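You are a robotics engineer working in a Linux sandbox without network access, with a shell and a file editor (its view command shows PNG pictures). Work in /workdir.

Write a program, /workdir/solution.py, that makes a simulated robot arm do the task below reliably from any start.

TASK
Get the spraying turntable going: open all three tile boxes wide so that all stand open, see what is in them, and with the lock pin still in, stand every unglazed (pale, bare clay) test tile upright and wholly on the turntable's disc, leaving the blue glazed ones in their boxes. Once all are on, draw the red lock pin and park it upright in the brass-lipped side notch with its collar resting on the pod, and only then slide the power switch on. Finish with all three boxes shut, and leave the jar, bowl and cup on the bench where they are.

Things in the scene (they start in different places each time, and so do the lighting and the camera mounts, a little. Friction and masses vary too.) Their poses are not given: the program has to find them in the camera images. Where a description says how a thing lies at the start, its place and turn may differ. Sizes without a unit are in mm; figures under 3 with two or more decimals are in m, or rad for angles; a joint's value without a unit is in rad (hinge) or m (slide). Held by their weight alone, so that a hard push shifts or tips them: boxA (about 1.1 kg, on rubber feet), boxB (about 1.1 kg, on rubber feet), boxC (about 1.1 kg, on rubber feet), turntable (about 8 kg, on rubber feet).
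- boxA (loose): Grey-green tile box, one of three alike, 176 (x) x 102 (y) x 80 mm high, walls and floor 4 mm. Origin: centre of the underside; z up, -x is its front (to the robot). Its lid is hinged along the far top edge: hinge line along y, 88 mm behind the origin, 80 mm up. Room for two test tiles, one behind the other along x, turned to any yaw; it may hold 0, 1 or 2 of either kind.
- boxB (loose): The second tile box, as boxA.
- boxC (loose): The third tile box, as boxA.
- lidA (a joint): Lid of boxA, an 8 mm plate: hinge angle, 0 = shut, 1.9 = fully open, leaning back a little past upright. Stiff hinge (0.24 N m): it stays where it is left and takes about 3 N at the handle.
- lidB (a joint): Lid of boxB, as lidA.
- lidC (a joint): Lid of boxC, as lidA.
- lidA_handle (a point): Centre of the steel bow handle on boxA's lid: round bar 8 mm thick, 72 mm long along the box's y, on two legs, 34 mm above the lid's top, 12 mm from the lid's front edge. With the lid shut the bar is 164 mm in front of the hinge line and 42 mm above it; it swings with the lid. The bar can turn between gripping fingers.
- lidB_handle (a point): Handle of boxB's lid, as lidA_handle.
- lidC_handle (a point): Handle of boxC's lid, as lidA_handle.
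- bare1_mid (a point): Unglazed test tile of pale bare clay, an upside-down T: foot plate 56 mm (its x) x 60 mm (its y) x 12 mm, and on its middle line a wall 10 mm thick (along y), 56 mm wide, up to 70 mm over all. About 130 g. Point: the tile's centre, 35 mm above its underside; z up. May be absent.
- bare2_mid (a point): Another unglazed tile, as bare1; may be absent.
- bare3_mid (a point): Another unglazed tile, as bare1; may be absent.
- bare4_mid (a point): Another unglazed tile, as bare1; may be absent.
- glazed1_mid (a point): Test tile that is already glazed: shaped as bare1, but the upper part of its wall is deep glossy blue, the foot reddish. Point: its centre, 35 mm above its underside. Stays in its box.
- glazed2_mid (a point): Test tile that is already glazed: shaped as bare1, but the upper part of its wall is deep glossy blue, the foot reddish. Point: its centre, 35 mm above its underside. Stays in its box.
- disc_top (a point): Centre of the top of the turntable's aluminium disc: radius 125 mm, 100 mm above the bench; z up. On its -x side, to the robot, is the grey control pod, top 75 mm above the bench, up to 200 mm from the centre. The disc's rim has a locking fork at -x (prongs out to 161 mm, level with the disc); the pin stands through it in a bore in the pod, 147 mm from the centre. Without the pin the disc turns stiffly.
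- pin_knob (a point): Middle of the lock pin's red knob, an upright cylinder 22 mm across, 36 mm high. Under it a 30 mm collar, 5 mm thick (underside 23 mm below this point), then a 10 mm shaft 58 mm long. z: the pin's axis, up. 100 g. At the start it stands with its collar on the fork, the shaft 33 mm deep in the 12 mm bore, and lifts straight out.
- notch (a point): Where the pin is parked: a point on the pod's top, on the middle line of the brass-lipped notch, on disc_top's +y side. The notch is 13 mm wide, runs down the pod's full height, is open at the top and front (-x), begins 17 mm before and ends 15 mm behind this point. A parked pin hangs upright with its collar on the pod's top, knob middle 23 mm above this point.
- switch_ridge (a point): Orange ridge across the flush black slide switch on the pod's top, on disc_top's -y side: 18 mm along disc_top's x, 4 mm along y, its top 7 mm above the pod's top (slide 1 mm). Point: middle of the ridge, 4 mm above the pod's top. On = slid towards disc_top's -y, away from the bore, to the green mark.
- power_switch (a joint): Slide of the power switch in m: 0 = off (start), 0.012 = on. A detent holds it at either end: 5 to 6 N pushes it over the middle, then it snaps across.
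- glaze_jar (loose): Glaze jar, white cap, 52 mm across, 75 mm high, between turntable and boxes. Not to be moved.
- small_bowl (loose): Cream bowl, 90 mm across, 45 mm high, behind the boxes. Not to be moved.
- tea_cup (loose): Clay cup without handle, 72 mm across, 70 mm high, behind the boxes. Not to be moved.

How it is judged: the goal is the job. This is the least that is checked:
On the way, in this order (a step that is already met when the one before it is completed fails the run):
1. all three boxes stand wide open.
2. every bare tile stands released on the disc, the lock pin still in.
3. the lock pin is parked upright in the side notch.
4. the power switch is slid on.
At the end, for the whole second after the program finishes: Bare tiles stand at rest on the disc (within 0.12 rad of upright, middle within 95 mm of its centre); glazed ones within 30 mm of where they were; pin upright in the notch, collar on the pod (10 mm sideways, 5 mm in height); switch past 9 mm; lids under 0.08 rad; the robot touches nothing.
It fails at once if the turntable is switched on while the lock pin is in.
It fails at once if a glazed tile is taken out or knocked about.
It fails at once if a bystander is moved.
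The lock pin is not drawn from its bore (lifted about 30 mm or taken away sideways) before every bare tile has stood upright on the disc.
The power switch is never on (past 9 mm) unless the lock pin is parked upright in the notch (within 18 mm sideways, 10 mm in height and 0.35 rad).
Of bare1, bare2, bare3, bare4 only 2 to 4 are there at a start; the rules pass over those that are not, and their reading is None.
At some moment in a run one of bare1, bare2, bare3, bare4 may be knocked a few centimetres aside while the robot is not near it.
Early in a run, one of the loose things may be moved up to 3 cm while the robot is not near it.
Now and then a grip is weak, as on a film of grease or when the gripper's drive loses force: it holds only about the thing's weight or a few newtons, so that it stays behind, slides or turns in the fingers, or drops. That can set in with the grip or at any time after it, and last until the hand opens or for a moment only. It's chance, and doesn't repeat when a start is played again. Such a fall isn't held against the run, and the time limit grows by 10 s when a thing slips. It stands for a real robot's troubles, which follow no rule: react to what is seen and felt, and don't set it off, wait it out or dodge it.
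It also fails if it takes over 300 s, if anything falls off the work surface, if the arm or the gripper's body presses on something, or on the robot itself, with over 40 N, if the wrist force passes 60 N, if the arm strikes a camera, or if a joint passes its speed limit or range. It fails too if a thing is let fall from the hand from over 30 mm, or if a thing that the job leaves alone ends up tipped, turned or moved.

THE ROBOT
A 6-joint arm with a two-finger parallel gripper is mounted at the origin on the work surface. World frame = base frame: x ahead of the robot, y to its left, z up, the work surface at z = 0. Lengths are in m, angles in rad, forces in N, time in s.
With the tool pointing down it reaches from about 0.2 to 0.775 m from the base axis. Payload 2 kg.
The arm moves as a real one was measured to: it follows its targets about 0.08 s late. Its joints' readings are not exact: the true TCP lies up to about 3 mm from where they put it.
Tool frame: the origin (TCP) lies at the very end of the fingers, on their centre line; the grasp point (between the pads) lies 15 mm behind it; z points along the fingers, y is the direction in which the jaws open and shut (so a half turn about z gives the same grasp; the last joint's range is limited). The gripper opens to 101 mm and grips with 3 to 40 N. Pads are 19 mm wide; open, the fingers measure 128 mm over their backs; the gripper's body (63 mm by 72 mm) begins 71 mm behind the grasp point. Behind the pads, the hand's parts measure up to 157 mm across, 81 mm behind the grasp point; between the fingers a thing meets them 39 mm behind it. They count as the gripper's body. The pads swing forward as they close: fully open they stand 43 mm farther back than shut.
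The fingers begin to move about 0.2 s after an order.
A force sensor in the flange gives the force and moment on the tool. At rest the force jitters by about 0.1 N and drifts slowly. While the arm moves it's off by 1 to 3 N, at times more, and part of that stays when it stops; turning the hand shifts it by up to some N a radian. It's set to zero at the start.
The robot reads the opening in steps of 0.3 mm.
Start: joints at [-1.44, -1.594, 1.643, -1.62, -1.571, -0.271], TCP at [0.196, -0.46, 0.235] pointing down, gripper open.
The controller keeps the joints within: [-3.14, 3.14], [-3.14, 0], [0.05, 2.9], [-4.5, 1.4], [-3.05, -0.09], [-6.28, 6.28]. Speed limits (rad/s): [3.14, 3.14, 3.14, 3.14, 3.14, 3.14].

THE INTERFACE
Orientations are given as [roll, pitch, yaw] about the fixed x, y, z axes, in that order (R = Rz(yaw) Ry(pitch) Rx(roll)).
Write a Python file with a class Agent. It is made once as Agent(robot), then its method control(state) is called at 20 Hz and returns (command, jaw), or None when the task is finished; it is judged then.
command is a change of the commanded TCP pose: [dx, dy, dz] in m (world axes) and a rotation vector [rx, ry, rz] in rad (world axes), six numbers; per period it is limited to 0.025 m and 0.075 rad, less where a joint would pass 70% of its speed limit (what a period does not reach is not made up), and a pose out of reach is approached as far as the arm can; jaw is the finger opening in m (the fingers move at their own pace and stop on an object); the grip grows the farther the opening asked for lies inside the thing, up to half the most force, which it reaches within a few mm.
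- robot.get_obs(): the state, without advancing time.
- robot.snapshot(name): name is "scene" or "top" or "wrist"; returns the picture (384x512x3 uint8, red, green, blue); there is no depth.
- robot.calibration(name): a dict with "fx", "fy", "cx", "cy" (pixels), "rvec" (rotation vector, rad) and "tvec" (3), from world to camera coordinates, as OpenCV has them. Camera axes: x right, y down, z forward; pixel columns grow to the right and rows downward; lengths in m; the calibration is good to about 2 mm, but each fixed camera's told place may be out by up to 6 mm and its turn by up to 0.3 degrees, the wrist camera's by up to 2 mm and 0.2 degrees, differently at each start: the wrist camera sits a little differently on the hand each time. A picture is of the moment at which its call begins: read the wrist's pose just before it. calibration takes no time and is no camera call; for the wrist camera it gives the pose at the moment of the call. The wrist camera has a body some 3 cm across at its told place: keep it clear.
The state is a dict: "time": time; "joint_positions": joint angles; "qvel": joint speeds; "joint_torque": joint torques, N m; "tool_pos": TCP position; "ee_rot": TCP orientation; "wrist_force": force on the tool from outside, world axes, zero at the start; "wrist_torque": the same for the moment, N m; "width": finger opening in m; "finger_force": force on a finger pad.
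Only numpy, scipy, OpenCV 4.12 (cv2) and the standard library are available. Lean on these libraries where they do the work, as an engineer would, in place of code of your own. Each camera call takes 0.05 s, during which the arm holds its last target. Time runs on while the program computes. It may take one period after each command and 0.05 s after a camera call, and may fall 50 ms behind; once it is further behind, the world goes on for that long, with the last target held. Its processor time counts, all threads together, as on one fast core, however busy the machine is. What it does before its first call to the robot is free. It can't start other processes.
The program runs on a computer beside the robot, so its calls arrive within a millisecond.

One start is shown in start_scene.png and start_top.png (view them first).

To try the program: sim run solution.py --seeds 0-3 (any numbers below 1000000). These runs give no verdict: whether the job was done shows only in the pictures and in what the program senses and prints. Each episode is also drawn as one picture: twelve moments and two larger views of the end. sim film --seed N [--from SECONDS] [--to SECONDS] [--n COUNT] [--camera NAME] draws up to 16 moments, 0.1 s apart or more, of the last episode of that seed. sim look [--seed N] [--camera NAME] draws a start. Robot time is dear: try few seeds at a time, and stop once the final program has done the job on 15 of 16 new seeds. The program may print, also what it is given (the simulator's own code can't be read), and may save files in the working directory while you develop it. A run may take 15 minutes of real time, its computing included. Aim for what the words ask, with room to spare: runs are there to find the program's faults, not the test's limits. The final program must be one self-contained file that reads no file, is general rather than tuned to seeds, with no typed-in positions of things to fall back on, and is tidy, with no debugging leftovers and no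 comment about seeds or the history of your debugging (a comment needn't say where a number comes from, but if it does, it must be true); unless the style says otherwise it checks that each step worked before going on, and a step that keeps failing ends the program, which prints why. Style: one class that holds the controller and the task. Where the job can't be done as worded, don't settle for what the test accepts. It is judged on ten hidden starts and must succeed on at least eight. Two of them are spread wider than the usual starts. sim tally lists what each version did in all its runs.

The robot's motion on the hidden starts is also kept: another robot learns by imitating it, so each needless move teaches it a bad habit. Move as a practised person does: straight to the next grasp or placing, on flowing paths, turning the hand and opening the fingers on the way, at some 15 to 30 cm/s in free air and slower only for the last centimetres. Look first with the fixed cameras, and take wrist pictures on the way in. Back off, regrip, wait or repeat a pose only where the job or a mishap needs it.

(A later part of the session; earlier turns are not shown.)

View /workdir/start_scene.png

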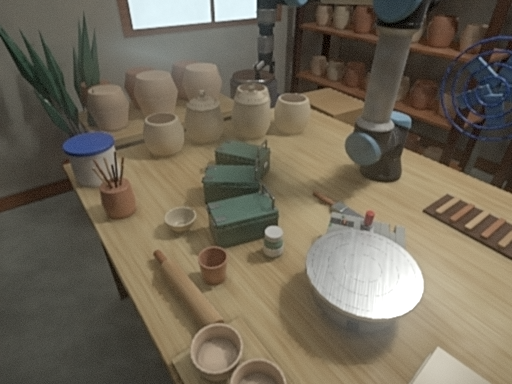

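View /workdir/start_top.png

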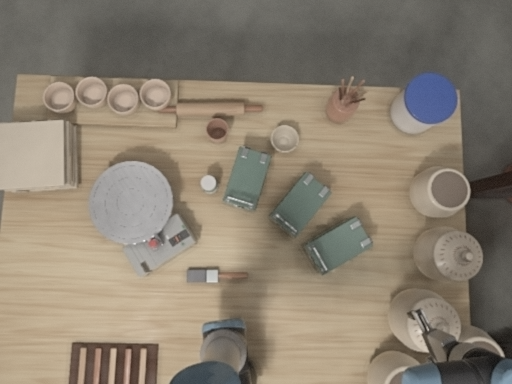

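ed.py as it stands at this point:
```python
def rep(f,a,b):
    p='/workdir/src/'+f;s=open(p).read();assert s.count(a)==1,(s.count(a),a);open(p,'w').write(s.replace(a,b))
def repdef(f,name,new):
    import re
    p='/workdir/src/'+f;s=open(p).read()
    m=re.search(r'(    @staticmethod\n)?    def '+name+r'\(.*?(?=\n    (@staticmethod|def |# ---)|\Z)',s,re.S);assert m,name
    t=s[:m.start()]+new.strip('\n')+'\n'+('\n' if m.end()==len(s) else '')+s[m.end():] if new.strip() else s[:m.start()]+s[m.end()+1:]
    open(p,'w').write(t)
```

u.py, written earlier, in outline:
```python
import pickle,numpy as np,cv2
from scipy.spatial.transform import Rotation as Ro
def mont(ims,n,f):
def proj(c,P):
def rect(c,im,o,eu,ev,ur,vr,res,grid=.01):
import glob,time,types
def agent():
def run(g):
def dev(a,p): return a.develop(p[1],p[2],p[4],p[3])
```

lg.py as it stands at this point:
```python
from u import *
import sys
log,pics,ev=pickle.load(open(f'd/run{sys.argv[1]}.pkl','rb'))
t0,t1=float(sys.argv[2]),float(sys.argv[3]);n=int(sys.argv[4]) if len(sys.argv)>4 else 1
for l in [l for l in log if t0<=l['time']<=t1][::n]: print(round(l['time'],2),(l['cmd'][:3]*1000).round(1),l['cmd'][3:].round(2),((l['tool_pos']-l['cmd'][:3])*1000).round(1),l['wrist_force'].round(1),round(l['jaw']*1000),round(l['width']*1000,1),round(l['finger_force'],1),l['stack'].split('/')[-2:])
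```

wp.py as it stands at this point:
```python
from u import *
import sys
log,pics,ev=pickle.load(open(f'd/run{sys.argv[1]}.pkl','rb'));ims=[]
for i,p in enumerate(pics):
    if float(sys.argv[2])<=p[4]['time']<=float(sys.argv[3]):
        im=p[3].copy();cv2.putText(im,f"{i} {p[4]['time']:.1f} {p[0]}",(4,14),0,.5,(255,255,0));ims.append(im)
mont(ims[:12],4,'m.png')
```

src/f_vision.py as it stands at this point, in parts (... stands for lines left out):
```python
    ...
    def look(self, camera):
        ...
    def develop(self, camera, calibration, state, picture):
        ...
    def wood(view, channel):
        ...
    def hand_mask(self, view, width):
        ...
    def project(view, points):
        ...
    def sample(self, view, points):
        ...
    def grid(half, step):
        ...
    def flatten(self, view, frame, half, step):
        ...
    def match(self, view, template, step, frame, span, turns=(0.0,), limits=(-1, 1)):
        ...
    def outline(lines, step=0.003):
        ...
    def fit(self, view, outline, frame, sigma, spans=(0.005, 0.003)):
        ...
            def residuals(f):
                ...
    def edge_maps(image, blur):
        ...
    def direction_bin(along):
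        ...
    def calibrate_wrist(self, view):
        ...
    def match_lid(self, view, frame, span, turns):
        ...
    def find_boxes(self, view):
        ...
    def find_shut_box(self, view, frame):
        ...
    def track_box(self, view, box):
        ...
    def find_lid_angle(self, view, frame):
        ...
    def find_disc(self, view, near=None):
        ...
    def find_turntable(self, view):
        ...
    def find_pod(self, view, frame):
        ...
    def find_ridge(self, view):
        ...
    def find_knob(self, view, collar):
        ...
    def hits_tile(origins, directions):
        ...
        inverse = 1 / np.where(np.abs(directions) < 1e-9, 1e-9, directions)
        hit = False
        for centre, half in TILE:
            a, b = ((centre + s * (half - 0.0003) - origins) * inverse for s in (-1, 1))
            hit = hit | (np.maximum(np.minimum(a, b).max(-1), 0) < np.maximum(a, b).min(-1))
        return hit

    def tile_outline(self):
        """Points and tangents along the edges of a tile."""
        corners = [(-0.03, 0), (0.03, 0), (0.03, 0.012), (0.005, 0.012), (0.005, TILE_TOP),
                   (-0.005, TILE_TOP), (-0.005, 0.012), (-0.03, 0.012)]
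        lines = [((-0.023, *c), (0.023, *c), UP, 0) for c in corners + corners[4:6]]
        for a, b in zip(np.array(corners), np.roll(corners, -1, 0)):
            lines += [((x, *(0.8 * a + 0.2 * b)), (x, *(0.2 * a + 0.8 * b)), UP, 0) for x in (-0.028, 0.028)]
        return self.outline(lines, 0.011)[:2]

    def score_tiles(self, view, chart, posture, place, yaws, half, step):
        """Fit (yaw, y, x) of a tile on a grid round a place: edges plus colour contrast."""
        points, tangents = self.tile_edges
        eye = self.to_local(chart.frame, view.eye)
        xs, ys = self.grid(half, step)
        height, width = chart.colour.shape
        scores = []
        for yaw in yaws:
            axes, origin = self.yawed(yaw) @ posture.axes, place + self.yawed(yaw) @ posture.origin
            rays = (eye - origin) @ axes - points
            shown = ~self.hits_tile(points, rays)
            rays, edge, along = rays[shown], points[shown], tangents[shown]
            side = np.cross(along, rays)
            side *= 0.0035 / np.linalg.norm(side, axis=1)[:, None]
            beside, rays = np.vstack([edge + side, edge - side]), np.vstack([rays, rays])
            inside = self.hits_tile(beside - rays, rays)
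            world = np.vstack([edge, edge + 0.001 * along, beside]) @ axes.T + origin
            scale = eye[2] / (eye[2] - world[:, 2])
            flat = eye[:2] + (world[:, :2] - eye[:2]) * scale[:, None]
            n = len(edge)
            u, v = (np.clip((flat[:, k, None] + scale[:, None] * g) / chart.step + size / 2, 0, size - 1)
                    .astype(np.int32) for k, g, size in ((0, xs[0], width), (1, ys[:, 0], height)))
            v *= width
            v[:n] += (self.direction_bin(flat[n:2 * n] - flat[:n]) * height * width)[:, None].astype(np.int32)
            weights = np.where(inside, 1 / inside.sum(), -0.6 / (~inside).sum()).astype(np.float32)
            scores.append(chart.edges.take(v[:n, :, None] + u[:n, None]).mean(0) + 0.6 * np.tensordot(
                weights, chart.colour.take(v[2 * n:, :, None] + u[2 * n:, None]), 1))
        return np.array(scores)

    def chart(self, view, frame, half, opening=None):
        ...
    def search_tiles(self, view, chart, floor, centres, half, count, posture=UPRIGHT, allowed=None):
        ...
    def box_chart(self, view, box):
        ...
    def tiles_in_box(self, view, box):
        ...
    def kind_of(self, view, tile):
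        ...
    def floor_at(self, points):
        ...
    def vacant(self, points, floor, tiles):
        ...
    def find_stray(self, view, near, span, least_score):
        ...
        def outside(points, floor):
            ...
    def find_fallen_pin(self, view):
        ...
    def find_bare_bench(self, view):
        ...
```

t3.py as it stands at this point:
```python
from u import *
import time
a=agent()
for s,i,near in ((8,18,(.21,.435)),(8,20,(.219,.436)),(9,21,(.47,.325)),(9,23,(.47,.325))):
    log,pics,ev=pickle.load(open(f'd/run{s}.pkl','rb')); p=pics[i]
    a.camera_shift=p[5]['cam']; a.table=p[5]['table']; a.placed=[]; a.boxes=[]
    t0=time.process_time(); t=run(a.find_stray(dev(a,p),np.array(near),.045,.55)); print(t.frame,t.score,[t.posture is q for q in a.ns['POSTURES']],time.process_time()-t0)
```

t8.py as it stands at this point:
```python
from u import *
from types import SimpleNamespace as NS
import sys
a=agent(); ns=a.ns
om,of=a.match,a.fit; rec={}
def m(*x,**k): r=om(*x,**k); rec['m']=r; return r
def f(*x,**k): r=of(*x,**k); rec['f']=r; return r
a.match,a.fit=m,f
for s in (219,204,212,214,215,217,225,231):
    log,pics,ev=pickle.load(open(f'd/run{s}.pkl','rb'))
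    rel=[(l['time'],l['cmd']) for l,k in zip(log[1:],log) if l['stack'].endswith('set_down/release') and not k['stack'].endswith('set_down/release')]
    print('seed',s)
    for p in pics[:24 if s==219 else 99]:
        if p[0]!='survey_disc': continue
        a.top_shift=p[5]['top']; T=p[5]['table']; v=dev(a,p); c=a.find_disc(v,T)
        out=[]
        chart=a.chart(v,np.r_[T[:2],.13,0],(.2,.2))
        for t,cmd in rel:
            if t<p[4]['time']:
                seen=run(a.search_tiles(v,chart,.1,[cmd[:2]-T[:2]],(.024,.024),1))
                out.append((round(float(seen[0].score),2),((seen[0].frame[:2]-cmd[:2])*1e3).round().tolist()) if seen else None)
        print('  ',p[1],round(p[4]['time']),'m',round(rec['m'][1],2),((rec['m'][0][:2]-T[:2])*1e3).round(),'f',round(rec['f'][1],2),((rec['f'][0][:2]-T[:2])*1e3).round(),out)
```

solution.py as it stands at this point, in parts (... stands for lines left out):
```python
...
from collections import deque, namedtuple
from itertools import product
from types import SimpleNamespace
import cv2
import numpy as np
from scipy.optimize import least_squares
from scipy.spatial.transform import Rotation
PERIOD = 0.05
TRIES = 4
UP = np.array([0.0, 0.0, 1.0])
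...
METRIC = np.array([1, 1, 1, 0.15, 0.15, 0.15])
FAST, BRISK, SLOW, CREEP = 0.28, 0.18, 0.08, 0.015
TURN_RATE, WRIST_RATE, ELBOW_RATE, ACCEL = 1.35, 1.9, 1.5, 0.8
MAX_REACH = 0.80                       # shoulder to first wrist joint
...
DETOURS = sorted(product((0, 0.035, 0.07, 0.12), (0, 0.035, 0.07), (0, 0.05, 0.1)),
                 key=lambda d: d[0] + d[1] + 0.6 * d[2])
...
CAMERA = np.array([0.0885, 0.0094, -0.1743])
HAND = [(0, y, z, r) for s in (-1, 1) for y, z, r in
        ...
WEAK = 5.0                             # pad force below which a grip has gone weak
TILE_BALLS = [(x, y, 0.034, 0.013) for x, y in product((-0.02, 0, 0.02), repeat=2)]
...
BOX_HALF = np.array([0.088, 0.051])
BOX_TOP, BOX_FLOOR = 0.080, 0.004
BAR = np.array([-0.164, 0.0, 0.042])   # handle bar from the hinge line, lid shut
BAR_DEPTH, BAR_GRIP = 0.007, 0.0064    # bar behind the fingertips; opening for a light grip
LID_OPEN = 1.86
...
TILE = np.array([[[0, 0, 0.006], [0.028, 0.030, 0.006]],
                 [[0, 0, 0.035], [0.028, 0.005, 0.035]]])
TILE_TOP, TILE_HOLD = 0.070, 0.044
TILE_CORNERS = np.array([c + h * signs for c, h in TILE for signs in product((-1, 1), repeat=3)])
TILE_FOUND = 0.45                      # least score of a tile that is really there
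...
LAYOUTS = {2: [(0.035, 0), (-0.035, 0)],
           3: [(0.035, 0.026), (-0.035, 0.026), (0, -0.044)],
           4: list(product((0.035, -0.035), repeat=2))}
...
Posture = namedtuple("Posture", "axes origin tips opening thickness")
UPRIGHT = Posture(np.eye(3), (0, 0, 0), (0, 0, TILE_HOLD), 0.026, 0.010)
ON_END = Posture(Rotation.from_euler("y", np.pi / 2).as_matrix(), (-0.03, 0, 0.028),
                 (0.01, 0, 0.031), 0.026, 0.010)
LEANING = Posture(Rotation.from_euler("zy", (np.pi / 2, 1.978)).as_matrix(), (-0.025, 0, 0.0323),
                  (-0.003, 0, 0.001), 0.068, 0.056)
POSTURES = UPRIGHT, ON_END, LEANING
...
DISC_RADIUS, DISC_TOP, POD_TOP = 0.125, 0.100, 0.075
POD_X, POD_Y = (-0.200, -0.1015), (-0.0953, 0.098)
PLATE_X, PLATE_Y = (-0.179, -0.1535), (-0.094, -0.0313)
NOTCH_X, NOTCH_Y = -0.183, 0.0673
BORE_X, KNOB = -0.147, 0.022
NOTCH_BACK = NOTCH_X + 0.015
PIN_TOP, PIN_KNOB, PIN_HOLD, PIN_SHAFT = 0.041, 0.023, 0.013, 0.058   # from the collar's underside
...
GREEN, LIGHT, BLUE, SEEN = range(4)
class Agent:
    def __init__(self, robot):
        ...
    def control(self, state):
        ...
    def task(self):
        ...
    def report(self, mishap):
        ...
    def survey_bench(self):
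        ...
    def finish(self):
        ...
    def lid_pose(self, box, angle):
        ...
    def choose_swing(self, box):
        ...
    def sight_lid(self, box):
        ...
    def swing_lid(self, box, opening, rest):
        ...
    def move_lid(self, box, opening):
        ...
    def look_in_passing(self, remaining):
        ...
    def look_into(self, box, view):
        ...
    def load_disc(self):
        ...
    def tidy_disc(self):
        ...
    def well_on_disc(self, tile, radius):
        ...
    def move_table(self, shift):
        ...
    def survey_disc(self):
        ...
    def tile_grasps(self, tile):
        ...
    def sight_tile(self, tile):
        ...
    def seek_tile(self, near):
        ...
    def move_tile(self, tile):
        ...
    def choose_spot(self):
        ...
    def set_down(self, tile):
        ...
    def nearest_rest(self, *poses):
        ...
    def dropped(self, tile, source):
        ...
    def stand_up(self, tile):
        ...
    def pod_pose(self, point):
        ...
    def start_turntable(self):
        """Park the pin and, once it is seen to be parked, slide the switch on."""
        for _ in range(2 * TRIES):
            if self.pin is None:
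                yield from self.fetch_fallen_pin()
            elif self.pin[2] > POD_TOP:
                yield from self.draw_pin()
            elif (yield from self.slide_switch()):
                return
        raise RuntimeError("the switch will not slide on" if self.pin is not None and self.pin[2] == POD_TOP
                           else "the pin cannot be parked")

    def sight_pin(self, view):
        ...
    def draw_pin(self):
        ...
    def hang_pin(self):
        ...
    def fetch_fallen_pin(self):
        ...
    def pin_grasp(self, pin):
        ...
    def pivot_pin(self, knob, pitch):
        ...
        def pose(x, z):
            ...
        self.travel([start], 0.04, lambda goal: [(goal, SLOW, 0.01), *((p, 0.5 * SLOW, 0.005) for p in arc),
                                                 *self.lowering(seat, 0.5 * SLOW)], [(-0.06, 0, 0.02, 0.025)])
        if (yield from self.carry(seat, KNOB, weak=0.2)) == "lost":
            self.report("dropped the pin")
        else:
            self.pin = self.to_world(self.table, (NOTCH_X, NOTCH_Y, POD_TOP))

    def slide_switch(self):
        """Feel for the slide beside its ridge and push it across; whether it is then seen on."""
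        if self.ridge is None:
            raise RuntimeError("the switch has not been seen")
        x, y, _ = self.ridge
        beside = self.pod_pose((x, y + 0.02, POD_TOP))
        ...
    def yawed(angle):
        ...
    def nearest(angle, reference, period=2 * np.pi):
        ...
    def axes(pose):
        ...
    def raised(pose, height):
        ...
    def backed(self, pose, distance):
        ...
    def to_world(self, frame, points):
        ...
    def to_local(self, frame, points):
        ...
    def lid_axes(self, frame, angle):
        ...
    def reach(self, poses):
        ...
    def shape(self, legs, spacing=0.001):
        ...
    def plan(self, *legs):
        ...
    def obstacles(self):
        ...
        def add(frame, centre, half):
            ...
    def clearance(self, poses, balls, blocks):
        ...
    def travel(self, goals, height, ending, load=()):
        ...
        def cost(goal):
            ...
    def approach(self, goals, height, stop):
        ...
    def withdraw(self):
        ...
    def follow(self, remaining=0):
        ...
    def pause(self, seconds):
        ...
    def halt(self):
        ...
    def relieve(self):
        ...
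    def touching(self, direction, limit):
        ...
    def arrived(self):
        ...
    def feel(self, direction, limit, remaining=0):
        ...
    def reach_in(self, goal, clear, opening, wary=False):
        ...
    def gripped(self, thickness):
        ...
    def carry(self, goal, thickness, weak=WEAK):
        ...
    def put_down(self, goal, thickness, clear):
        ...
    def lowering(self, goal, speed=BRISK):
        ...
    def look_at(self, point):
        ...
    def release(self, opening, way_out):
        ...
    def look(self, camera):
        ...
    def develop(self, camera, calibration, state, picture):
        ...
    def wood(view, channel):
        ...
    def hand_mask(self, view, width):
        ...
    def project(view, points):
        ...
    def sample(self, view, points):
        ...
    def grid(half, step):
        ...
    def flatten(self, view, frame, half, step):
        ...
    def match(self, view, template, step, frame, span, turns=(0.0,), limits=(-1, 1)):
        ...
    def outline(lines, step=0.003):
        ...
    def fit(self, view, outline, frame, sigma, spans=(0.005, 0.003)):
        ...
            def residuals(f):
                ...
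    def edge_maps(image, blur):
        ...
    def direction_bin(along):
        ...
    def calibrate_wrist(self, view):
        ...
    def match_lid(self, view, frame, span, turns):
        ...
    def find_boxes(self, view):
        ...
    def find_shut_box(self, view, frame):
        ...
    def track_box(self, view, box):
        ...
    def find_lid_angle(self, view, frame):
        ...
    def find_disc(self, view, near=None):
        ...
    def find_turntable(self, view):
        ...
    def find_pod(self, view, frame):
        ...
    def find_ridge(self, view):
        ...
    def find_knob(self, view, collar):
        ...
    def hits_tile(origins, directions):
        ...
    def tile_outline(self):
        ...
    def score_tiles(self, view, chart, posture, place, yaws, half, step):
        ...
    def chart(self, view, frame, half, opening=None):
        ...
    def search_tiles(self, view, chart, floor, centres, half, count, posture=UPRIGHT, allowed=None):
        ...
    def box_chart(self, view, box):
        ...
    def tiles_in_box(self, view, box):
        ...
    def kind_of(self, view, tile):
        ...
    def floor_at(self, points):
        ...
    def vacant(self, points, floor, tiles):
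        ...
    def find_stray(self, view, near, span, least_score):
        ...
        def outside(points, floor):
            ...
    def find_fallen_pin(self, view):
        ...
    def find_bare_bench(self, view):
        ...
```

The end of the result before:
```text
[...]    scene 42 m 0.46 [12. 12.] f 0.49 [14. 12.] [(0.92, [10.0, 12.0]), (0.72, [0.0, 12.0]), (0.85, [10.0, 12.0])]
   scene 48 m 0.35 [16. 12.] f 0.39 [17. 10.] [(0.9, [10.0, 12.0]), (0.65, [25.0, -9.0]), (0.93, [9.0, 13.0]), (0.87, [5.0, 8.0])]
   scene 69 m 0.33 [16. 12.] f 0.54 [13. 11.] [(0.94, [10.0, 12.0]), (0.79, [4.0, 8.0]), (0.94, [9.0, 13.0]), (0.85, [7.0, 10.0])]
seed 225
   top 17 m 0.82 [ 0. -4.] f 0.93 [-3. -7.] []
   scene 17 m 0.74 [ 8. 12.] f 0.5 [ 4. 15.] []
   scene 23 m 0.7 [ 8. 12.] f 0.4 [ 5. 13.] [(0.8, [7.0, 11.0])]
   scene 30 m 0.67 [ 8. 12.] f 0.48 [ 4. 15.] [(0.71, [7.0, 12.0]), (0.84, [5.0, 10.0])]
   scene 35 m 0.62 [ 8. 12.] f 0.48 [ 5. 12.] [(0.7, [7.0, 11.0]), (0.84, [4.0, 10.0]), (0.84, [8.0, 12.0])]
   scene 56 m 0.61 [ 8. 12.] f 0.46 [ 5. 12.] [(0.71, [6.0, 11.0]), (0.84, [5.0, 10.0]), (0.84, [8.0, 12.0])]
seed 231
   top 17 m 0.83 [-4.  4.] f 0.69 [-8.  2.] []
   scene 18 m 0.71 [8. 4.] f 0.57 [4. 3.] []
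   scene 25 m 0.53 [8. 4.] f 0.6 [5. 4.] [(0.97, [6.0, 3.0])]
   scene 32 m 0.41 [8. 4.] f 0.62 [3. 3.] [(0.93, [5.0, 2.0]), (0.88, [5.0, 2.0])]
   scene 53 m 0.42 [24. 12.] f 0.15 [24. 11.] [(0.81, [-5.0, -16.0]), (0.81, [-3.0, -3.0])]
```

```bash
cd /workdir && python - <<'E'
from ed import *
rep('f_vision.py','''    def score_tiles(self, view, chart, posture, place, yaws, half, step):
        """Fit (yaw, y, x) of a tile on a grid round a place: edges plus colour contrast."""
''','''    def score_tiles(self, view, chart, posture, place, yaws, half, step, others=()):
        """Fit (yaw, y, x) of a tile on a grid round a place: edges plus colour contrast.

        Whatever the other given tiles hide, or stand behind, is left out.
        """
''')
rep('f_vision.py','''            rays = (eye - origin) @ axes - points
            shown = ~self.hits_tile(points, rays)
''','''            rays = (eye - origin) @ axes - points
            shown = ~self.hits_tile(points, rays)
            shown &= ~self.screened(view, self.to_world(chart.frame, points @ axes.T + origin), others)
''')
rep('f_vision.py','''            weights = np.where(inside, 1 / inside.sum(), -0.6 / (~inside).sum()).astype(np.float32)
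''','''            outside = ~inside & ~self.screened(view, self.to_world(chart.frame, world[2 * n:]), others, 0.3)
            weights = (inside / max(inside.sum(), 1) - 0.6 * outside / max(outside.sum(), 1)).astype(np.float32)
''')
rep('f_vision.py','''    def tile_outline(self):''','''    def screened(self, view, points, tiles, beyond=0.0):
        """Which lines of sight meet one of the upright tiles before (or just beyond) their points."""
        hit = np.zeros(len(points), bool)
        for tile in tiles:
            local = self.to_local(tile.frame, points)
            rays = self.to_local(tile.frame, view.eye) - local
            hit |= self.hits_tile(local - beyond * rays, rays)
        return hit

    def tile_outline(self):''')
E
cat > t9.py <<'E'
from u import *
from types import SimpleNamespace as NS
a=agent(); ns=a.ns; U=ns['UPRIGHT']
for s in (219,204,212,214,215,217,225,231,9,8,3):
    log,pics,ev=pickle.load(open(f'd/run{s}.pkl','rb'))
    rel=[(l['time'],NS(frame=np.r_[l['cmd'][:2],.1,l['cmd'][3]])) for l,k in zip(log[1:],log) if l['stack'].endswith('set_down/release') and not k['stack'].endswith('set_down/release') and l['cmd'][2]>.13]
    print('seed',s); shift=None
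    for p in pics[:24 if s==219 else 99]:
        if p[1]!='scene' or p[4]['time']<rel[0][0]: continue
        T=p[5]['table']; v=dev(a,p)
        if shift is None:
            chart=a.chart(v,np.r_[T[:2],.13,0],(.2,.2)); t=rel[0][1]
            sc=a.score_tiles(v,chart,U,a.to_local(chart.frame,t.frame[:3]),[t.frame[3]],(.024,.024),.002)[0]
            r,c=np.unravel_index(sc.argmax(),sc.shape); shift=np.r_[c*.002-.024,r*.002-.024,0]; print('  shift',shift,sc.max().round(2))
        v.eye-=shift; chart=a.chart(v,np.r_[T[:2],.13,0],(.2,.2)); out=[]
        for tt,t in rel:
            oth=[o for to,o in rel if o is not t and to<p[4]['time']]
            r=[a.score_tiles(v,chart,U,a.to_local(chart.frame,t.frame[:3]),[t.frame[3]],(.008,.008),.002,o).max() for o in ((),oth)]
            out.append(('+' if tt<p[4]['time'] else '-')+'%.2f/%.2f'%tuple(r))
        print('  ',round(p[4]['time']),*out)
E
python t9.py
```

```text
seed 219
  shift [0.004 0.01  0.   ] 0.76
   24 +0.75/0.75 -0.19/0.19 -0.09/0.09 -0.06/0.06
   30 +0.63/0.75 +0.75/0.82 -0.10/0.10 -0.12/0.12
   37 +0.69/0.82 +0.83/0.89 +0.74/0.74 -0.24/0.17
   43 +0.68/0.81 +0.76/0.81 +0.65/0.72 +0.64/0.71
seed 204
  shift [0.008 0.004 0.   ] 0.89
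   25 +0.89/0.89 -0.39/0.38 -0.15/0.15
   32 +0.79/0.87 +0.86/0.87 -0.21/0.21
   38 +0.79/0.83 +0.89/0.90 +0.89/0.89
   59 +0.78/0.83 +0.88/0.89 +0.91/0.91
seed 212
  shift [0.    0.006 0.   ] 0.89
   25 +0.89/0.89 -0.19/0.18 -0.08/0.08
   33 +0.80/0.86 +0.72/0.83 -0.09/0.09
   39 +0.78/0.83 +0.72/0.84 +0.91/0.91
   64 +0.78/0.84 +0.76/0.88 +0.91/0.91
seed 214
  shift [0.01  0.002 0.   ] 0.81
   25 +0.81/0.81 -0.28/0.26 -0.07/0.07 -0.22/0.22
   32 +0.81/0.86 +0.80/0.82 -0.08/0.08 -0.21/0.21
   41 +0.77/0.80 +0.79/0.81 +0.84/0.84 -0.24/0.25
   47 +0.79/0.81 +0.76/0.78 +0.93/0.94 +0.79/0.82
   69 +0.78/0.81 +0.77/0.80 +0.93/0.95 +0.81/0.84
seed 215
  shift [0.01  0.012 0.   ] 0.81
   27 +0.80/0.80 -0.27/0.24
   34 +0.71/0.80 +0.72/0.83
   56 +0.71/0.80 +0.73/0.85
seed 217
  shift [0.008 0.01  0.   ] 0.89
   26 +0.88/0.88 -0.30/0.25 -0.07/0.07 -0.17/0.17
   33 +0.93/0.93 +0.73/0.81 -0.17/0.17 -0.18/0.18
   42 +0.91/0.90 +0.71/0.75 +0.84/0.84 -0.33/0.31
   48 +0.90/0.89 +0.63/0.68 +0.91/0.90 +0.85/0.88
   69 +0.94/0.93 +0.78/0.85 +0.92/0.90 +0.84/0.87
seed 225
  shift [0.006 0.01  0.   ] 0.8
   23 +0.80/0.80 -0.37/0.37 -0.09/0.09
   30 +0.70/0.80 +0.83/0.87 -0.10/0.10
   35 +0.69/0.79 +0.83/0.87 +0.83/0.83
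   56 +0.71/0.81 +0.82/0.86 +0.82/0.82
seed 231
  shift [0.006 0.002 0.   ] 0.97
   25 +0.96/0.96 -0.35/0.33
   32 +0.91/0.95 +0.88/1.03
   53 +0.55/0.59 +0.80/0.93
seed 9
  shift [0.004 0.008 0.   ] 0.91
   24 +0.91/0.91 -0.40/0.39
   30 +0.81/0.87 +0.87/0.90
   51 +0.90/0.92 +0.40/0.38
seed 8
  shift [-0.02   0.024  0.   ] 0.05
   24 +0.06/0.06 -0.12/0.16
   50 +0.12/0.18 +0.20/0.24
seed 3
  shift [0.006 0.004 0.   ] 1.02
   34 +1.02/1.02 -0.03/0.03
   40 +1.01/1.01 -0.03/0.03
   46 +1.01/1.01 +0.89/0.89
```

```bash
cd /workdir && python - <<'E'
from ed import *
rep('f_vision.py','''    def score_tiles(self, view, chart, posture, place, yaws, half, step, others=()):
        """Fit (yaw, y, x) of a tile on a grid round a place: edges plus colour contrast.

        Whatever the other given tiles hide, or stand behind, is left out.
        """
''','''    def score_tiles(self, view, chart, posture, place, yaws, half, step):
        """Fit (yaw, y, x) of a tile on a grid round a place: edges plus colour contrast."""
''')
rep('f_vision.py','''            shown &= ~self.screened(view, self.to_world(chart.frame, points @ axes.T + origin), others)
''','')
rep('f_vision.py','''            outside = ~inside & ~self.screened(view, self.to_world(chart.frame, world[2 * n:]), others, 0.3)
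            weights = (inside / max(inside.sum(), 1) - 0.6 * outside / max(outside.sum(), 1)).astype(np.float32)
''','''            weights = np.where(inside, 1 / inside.sum(), -0.6 / (~inside).sum()).astype(np.float32)
''')
repdef('f_vision.py','screened','')
E
python lg.py 215 25.8 30.1 2 | cut -c1-130; python wp.py 215 24 33; cat > t10.py <<'E'
from u import *
a=agent(); ns=a.ns; om=a.match
for s in (219,204,212,214,215,217,225,231,9):
    log,pics,ev=pickle.load(open(f'd/run{s}.pkl','rb'))
    P=[p for p in pics if p[0] in('draw_pin','slide_switch')][:3]; T=P[1][5]['table']; a.table=T
    for p in P:
        a.camera_shift=p[5]['cam']; v=dev(a,p); out=[]
        for lim in ((-.6,-.2),(-.4,-.15),(-.3,-.12)):
            rec=[]
            def m(*x,**k): r=om(*x,limits=lim); rec.append(r); return r
            a.match=m
            for pt in ((-.147,0,.1),(-.183,.0673,.075)):
                a.find_knob(v,a.to_world(T,pt)); r=rec[-1]; out.append('%.2f'%r[1]+(str(((a.to_local(T,r[0][:3])-pt)[:2]*1e3).round()) if r[1]>.4 else ''))
            out.append('|')
        print(s,p[0],*out,a.find_ridge(v))
E
python t10.py
```

View /workdir/m.png

```text
25.83 [ 308.6 -336.8  130. ] [-4.07  0.    0.  ] [ 0.3  1.7 22.4] [ 0.8 -6.   0.1] 26 26.1 0.0 ['reach_in', 'feel']
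25.93 [ 309.2 -335.5  112.1] [-4.07  0.    0.  ] [-0.6 -1.2 22.4] [ 1.3 -6.2  0.2] 26 26.1 0.0 ['reach_in', 'feel']
26.03 [ 309.6 -334.6   95.8] [-4.07  0.    0.  ] [-0.5 -1.3 20.8] [ 1.1 -6.1 -0.1] 26 26.1 0.0 ['reach_in', 'feel']
26.13 [ 309.7 -334.4   82.1] [-4.07  0.    0.  ] [-0.2 -0.4 17.7] [ 0.9 -6.1 -0.4] 26 26.1 0.0 ['reach_in', 'feel']
26.23 [ 309.7 -334.4   69.5] [-4.07  0.    0.  ] [-0.  -0.  15.9] [ 0.8 -5.7 -0. ] 26 26.1 0.0 ['reach_in', 'feel']
26.33 [ 309.7 -334.4   58.1] [-4.07  0.    0.  ] [ 0.  -0.  14.6] [ 0.7 -6.4  0.1] 26 26.1 0.0 ['reach_in', 'feel']
26.43 [ 309.7 -334.4   50.1] [-4.07  0.    0.  ] [-0.   0.1 10.8] [ 1.4 -5.2 -0.6] 26 26.1 0.0 ['reach_in', 'feel']
26.53 [ 309.7 -334.4   48. ] [-4.07  0.    0.  ] [-0.1  0.1  4.1] [ 1.2 -5.7 -0.3] 0 26.1 0.0 ['move_tile', 'follow']
26.68 [ 309.7 -334.4   48. ] [-4.07  0.    0.  ] [-0.1  0.1 -0. ] [ 1.5 -5.5 -0.1] 0 26.1 0.0 ['search_tiles', 'search_tiles']
26.78 [ 309.7 -334.4   48. ] [-4.07  0.    0.  ] [-0.  0. -0.] [ 1.4 -5.6 -0.3] 0 14.8 0.0 ['move_tile', 'gripped']
26.88 [ 309.7 -334.4   49. ] [-4.07  0.    0.  ] [ 0.1  0.  -0.9] [ 2.3 -5.   1.4] 0 9.4 18.8 ['set_down', 'carry']
26.98 [ 309.7 -334.4   57. ] [-4.07  0.    0.  ] [-0.1  0.2 -8.3] [ 1.2 -5.9 -2.1] 0 9.4 18.3 ['set_down', 'carry']
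27.08 [ 309.7 -334.4   72.7] [-4.07  0.    0.  ] [ -0.2   0.3 -18.1] [ 0.7 -6.  -3.6] 0 9.4 18.3 ['set_down', 'carry']
27.18 [ 309.7 -334.4   90.7] [-4.07  0.    0.  ] [ -0.1   0.3 -22.4] [ 1.1 -6.4 -2. ] 0 9.4 18.3 ['set_down', 'carry']
27.28 [ 309.7 -334.4  108.7] [-4.07  0.    0.  ] [ -0.    0.  -22.7] [ 1.4 -6.1 -1.3] 0 9.4 18.3 ['set_down', 'carry']
27.38 [ 309.8 -334.   127. ] [-4.07  0.    0.  ] [ -0.1  -0.4 -22.9] [ 1.4 -6.2 -1.3] 0 9.4 18.3 ['set_down', 'carry']
27.48 [ 310.9 -328.9  146.2] [-4.07  0.    0.  ] [ -1.1  -5.2 -24. ] [ 2.5 -6.7 -2. ] 0 9.4 18.3 ['set_down', 'carry']
27.58 [ 313.9 -314.9  162.1] [-4.07  0.    0.  ] [ -3.3 -15.3 -20.9] [-0.4 -7.6 -1.6] 0 9.4 18.3 ['set_down', 'carry']
27.68 [ 318.9 -291.7  169.8] [-4.07  0.    0.  ] [ -5.7 -27.  -11.6] [ 0.9 -6.9 -0.2] 0 9.4 18.3 ['set_down', 'carry']
27.78 [ 324.8 -264.4  171.2] [-4.07  0.    0.  ] [ -7.  -33.5  -3.3] [-0.5 -6.7 -0.9] 0 9.4 18.3 ['set_down', 'carry']
27.88 [ 330.7 -237.1  172.5] [-4.07  0.    0.  ] [ -7.2 -34.3  -1.6] [ 0.9 -6.5 -0.8] 0 9.7 10.4 ['set_down', 'carry']
27.98 [ 336.6 -209.7  173.7] [-4.07  0.    0.  ] [ -7.3 -34.2  -1.6] [ 1.2 -6.3 -2.2] 0 8.8 24.6 ['set_down', 'carry']
28.08 [ 342.6 -182.4  175. ] [-4.07  0.    0.  ] [ -7.2 -34.2  -1.6] [ 1.3 -5.8 -1.5] 0 8.8 24.6 ['set_down', 'carry']
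28.18 [ 348.5 -155.1  176.2] [-4.08  0.    0.  ] [ -7.2 -34.2  -1.6] [ 0.6 -5.9 -1.9] 0 8.8 24.6 ['set_down', 'carry']
28.28 [ 354.4 -127.7  177.5] [-4.08  0.    0.  ] [ -7.2 -34.2  -1.6] [ 1.6 -6.2 -1.4] 0 8.8 24.6 ['set_down', 'carry']
28.38 [ 360.3 -100.4  178.7] [-4.08  0.    0.  ] [ -7.2 -34.2  -1.6] [ 0.8 -6.2 -1. ] 0 8.8 24.6 ['set_down', 'carry']
28.48 [366.2 -73.  180. ] [-4.08  0.    0.  ] [ -7.2 -34.2  -1.6] [ 1.3 -6.3 -1. ] 0 8.8 24.6 ['set_down', 'carry']
28.58 [372.1 -45.7 181.2] [-4.08  0.    0.  ] [ -7.2 -34.2  -1.6] [ 2.2 -5.9 -1.2] 0 8.8 24.6 ['set_down', 'carry']
28.68 [378.  -18.3 182.5] [-4.08  0.    0.  ] [ -7.2 -34.3  -1.7] [ 0.9 -5.2 -2. ] 0 8.8 24.6 ['set_down', 'carry']
28.78 [383.9   9.  183.8] [-4.08  0.    0.  ] [ -7.2 -34.3  -1.6] [ 0.7 -5.6 -1.9] 0 8.8 24.6 ['set_down', 'carry']
28.88 [389.8  36.3 185. ] [-4.08  0.    0.  ] [ -7.3 -34.3  -1.6] [ 0.2 -7.3 -3. ] 0 8.8 24.6 ['set_down', 'carry']
28.98 [395.7  63.7 186.3] [-4.08  0.    0.  ] [ -7.3 -34.3  -1.6] [ 0.7 -6.7 -1.5] 0 8.8 24.6 ['set_down', 'carry']
29.08 [401.6  91.  187.5] [-4.08  0.    0.  ] [ -7.3 -34.3  -1.6] [-0.1 -5.4 -3. ] 0 8.8 24.6 ['set_down', 'carry']
29.18 [407.5 118.4 188.8] [-4.08  0.    0.  ] [ -7.3 -34.3  -1.6] [ 2.  -5.8 -1.5] 0 8.8 24.6 ['set_down', 'carry']
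29.28 [413.4 145.7 190. ] [-4.08  0.    0.  ] [ -7.3 -34.3  -1.6] [-0.5 -4.9 -1. ] 0 8.8 24.6 ['set_down', 'carry']
29.38 [419.3 173.  191.3] [-4.08  0.    0.  ] [ -7.3 -34.4  -1.6] [ 1.4 -5.6 -2.4] 0 8.8 24.6 ['set_down', 'carry']
29.48 [425.2 200.4 192.5] [-4.08  0.    0.  ] [ -7.3 -34.4  -1.6] [ 1.4 -5.9 -0.9] 0 8.8 24.6 ['set_down', 'carry']
29.58 [431.1 227.7 193.8] [-4.08  0.    0.  ] [ -7.3 -34.4  -1.6] [ 1.5 -7.2 -1. ] 0 8.8 24.6 ['set_down', 'carry']
29.68 [437.1 255.1 195. ] [-4.08  0.    0.  ] [ -7.3 -34.4  -1.6] [ 2.  -6.6 -1.3] 0 8.8 24.6 ['set_down', 'carry']
29.78 [443.  282.4 196.3] [-4.08  0.    0.  ] [ -7.3 -34.4  -1.6] [ 0.8 -6.2 -2.8] 0 8.8 24.6 ['set_down', 'carry']
29.88 [448.7 308.8 197.5] [-4.08  0.    0.  ] [ -7.1 -33.5  -1.5] [ 0.8 -5.  -1.4] 0 8.8 24.6 ['set_down', 'carry']
29.98 [452.9 328.5 197.5] [-4.08  0.    0.  ] [ -5.6 -26.5  -0.3] [ 1.1 -5.1 -1.2] 0 8.8 24.6 ['set_down', 'carry']
30.08 [455.2 339.  189.7] [-4.08  0.    0.  ] [ -3.2 -15.5   7.7] [ 1.6 -5.   0. ] 0 8.8 24.6 ['set_down', 'carry']
219 draw_pin 0.82[9. 1.] 0.00 | 0.90[9. 1.] 0.04 | 0.93[9. 1.] 0.06 | [-0.1609 -0.0557  0.081 ]
219 draw_pin 0.81[9. 1.] 0.00 | 0.90[9. 1.] 0.03 | 0.93[9. 1.] 0.06 | [-0.1609 -0.0556  0.081 ]
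204 draw_pin 0.75[1. 1.] 0.00 | 0.82[1. 1.] 0.08 | 0.87[1. 1.] 0.09 | [-0.1665 -0.0564  0.081 ]
204 slide_switch 0.08 0.84[ 1. -0.] | 0.10 0.90[ 1. -0.] | 0.14 0.93[1. 1.] | [-0.1658 -0.0565  0.081 ]
204 slide_switch 0.00 0.88[0. 1.] | 0.00 0.92[0. 1.] | 0.00 0.93[2. 1.] | [-0.1681 -0.0678  0.081 ]
212 draw_pin 0.70[3. 2.] 0.00 | 0.79[3. 1.] 0.00 | 0.85[3. 1.] 0.11 | [-0.1648 -0.0551  0.081 ]
212 slide_switch 0.05 0.58[-0. -5.] | 0.08 0.67[ 1. -4.] | 0.11 0.74[ 3. -3.] | [-0.1616 -0.0585  0.081 ]
212 slide_switch 0.06 0.60[-1. -4.] | 0.08 0.69[ 1. -4.] | 0.10 0.76[ 1. -3.] | [-0.1625 -0.0567  0.081 ]
214 draw_pin 0.81[2. 1.] 0.12 | 0.89[2. 1.] 0.15 | 0.93[2. 1.] 0.18 | [-0.1667 -0.056   0.081 ]
214 slide_switch 0.05 0.88[-0. -0.] | 0.07 0.93[1. 1.] | 0.06 0.96[1. 1.] | [-0.1662 -0.0562  0.081 ]
214 slide_switch 0.00 0.91[-0.  1.] | 0.00 0.94[0. 2.] | 0.00 0.95[0. 2.] | [-0.169  -0.0679  0.081 ]
215 draw_pin 0.73[1. 2.] 0.10 | 0.81[2. 1.] 0.13 | 0.84[2. 1.] 0.16 | [-0.1664 -0.0559  0.081 ]
215 slide_switch 0.08 0.85[1. 0.] | 0.12 0.90[1. 0.] | 0.18 0.93[1. 0.] | [-0.1662 -0.0558  0.081 ]
215 slide_switch 0.00 0.89[1. 1.] | 0.00 0.93[1. 2.] | 0.00 0.94[1. 2.] | [-0.1686 -0.0673  0.081 ]
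217 draw_pin 0.81[3. 1.] 0.00 | 0.91[4. 0.] 0.00 | 0.95[4. 0.] 0.00 | [-0.1652 -0.0559  0.081 ]
217 slide_switch 0.00 0.88[ 4. -2.] | 0.05 0.95[ 4. -2.] | 0.04 0.97[ 4. -2.] | [-0.1625 -0.0593  0.081 ]
217 slide_switch 0.00 0.91[3. 2.] | 0.00 0.94[4. 3.] | 0.00 0.95[4. 3.] | [-0.1662 -0.0682  0.081 ]
225 draw_pin 0.70[2. 0.] 0.06 | 0.80[2. 0.] 0.09 | 0.85[2. 0.] 0.13 | [-0.1659 -0.0563  0.081 ]
225 slide_switch 0.10 0.83[ 1. -0.] | 0.17 0.90[1. 0.] | 0.27 0.93[1. 0.] | [-0.1648 -0.0562  0.081 ]
225 slide_switch 0.00 0.88[0. 1.] | 0.03 0.91[1. 2.] | 0.19 0.91[1. 3.] | [-0.1673 -0.0677  0.081 ]
231 draw_pin 0.74[1. 0.] 0.00 | 0.83[3. 1.] 0.03 | 0.89[3. 1.] 0.04 | [-0.1659 -0.0563  0.081 ]
231 slide_switch 0.00 0.88[1. 0.] | 0.04 0.93[1. 0.] | 0.07 0.95[1. 0.] | [-0.165  -0.0562  0.081 ]
231 slide_switch 0.00 0.91[2. 1.] | 0.00 0.94[2. 1.] | 0.00 0.96[2. 2.] | [-0.1677 -0.0679  0.081 ]
9 draw_pin 0.69[4. 1.] 0.00 | 0.77[4. 1.] 0.05 | 0.83[4. 1.] 0.08 | [-0.1659 -0.0558  0.081 ]
9 slide_switch 0.00 0.74[ 0. -1.] | 0.02 0.82[-0.  0.] | 0.01 0.88[-0.  0.] | [-0.1637 -0.0569  0.081 ]
9 slide_switch 0.00 0.79[0. 2.] | 0.00 0.87[0. 2.] | 0.00 0.91[0. 2.] | [-0.1668 -0.0672  0.081 ]
```

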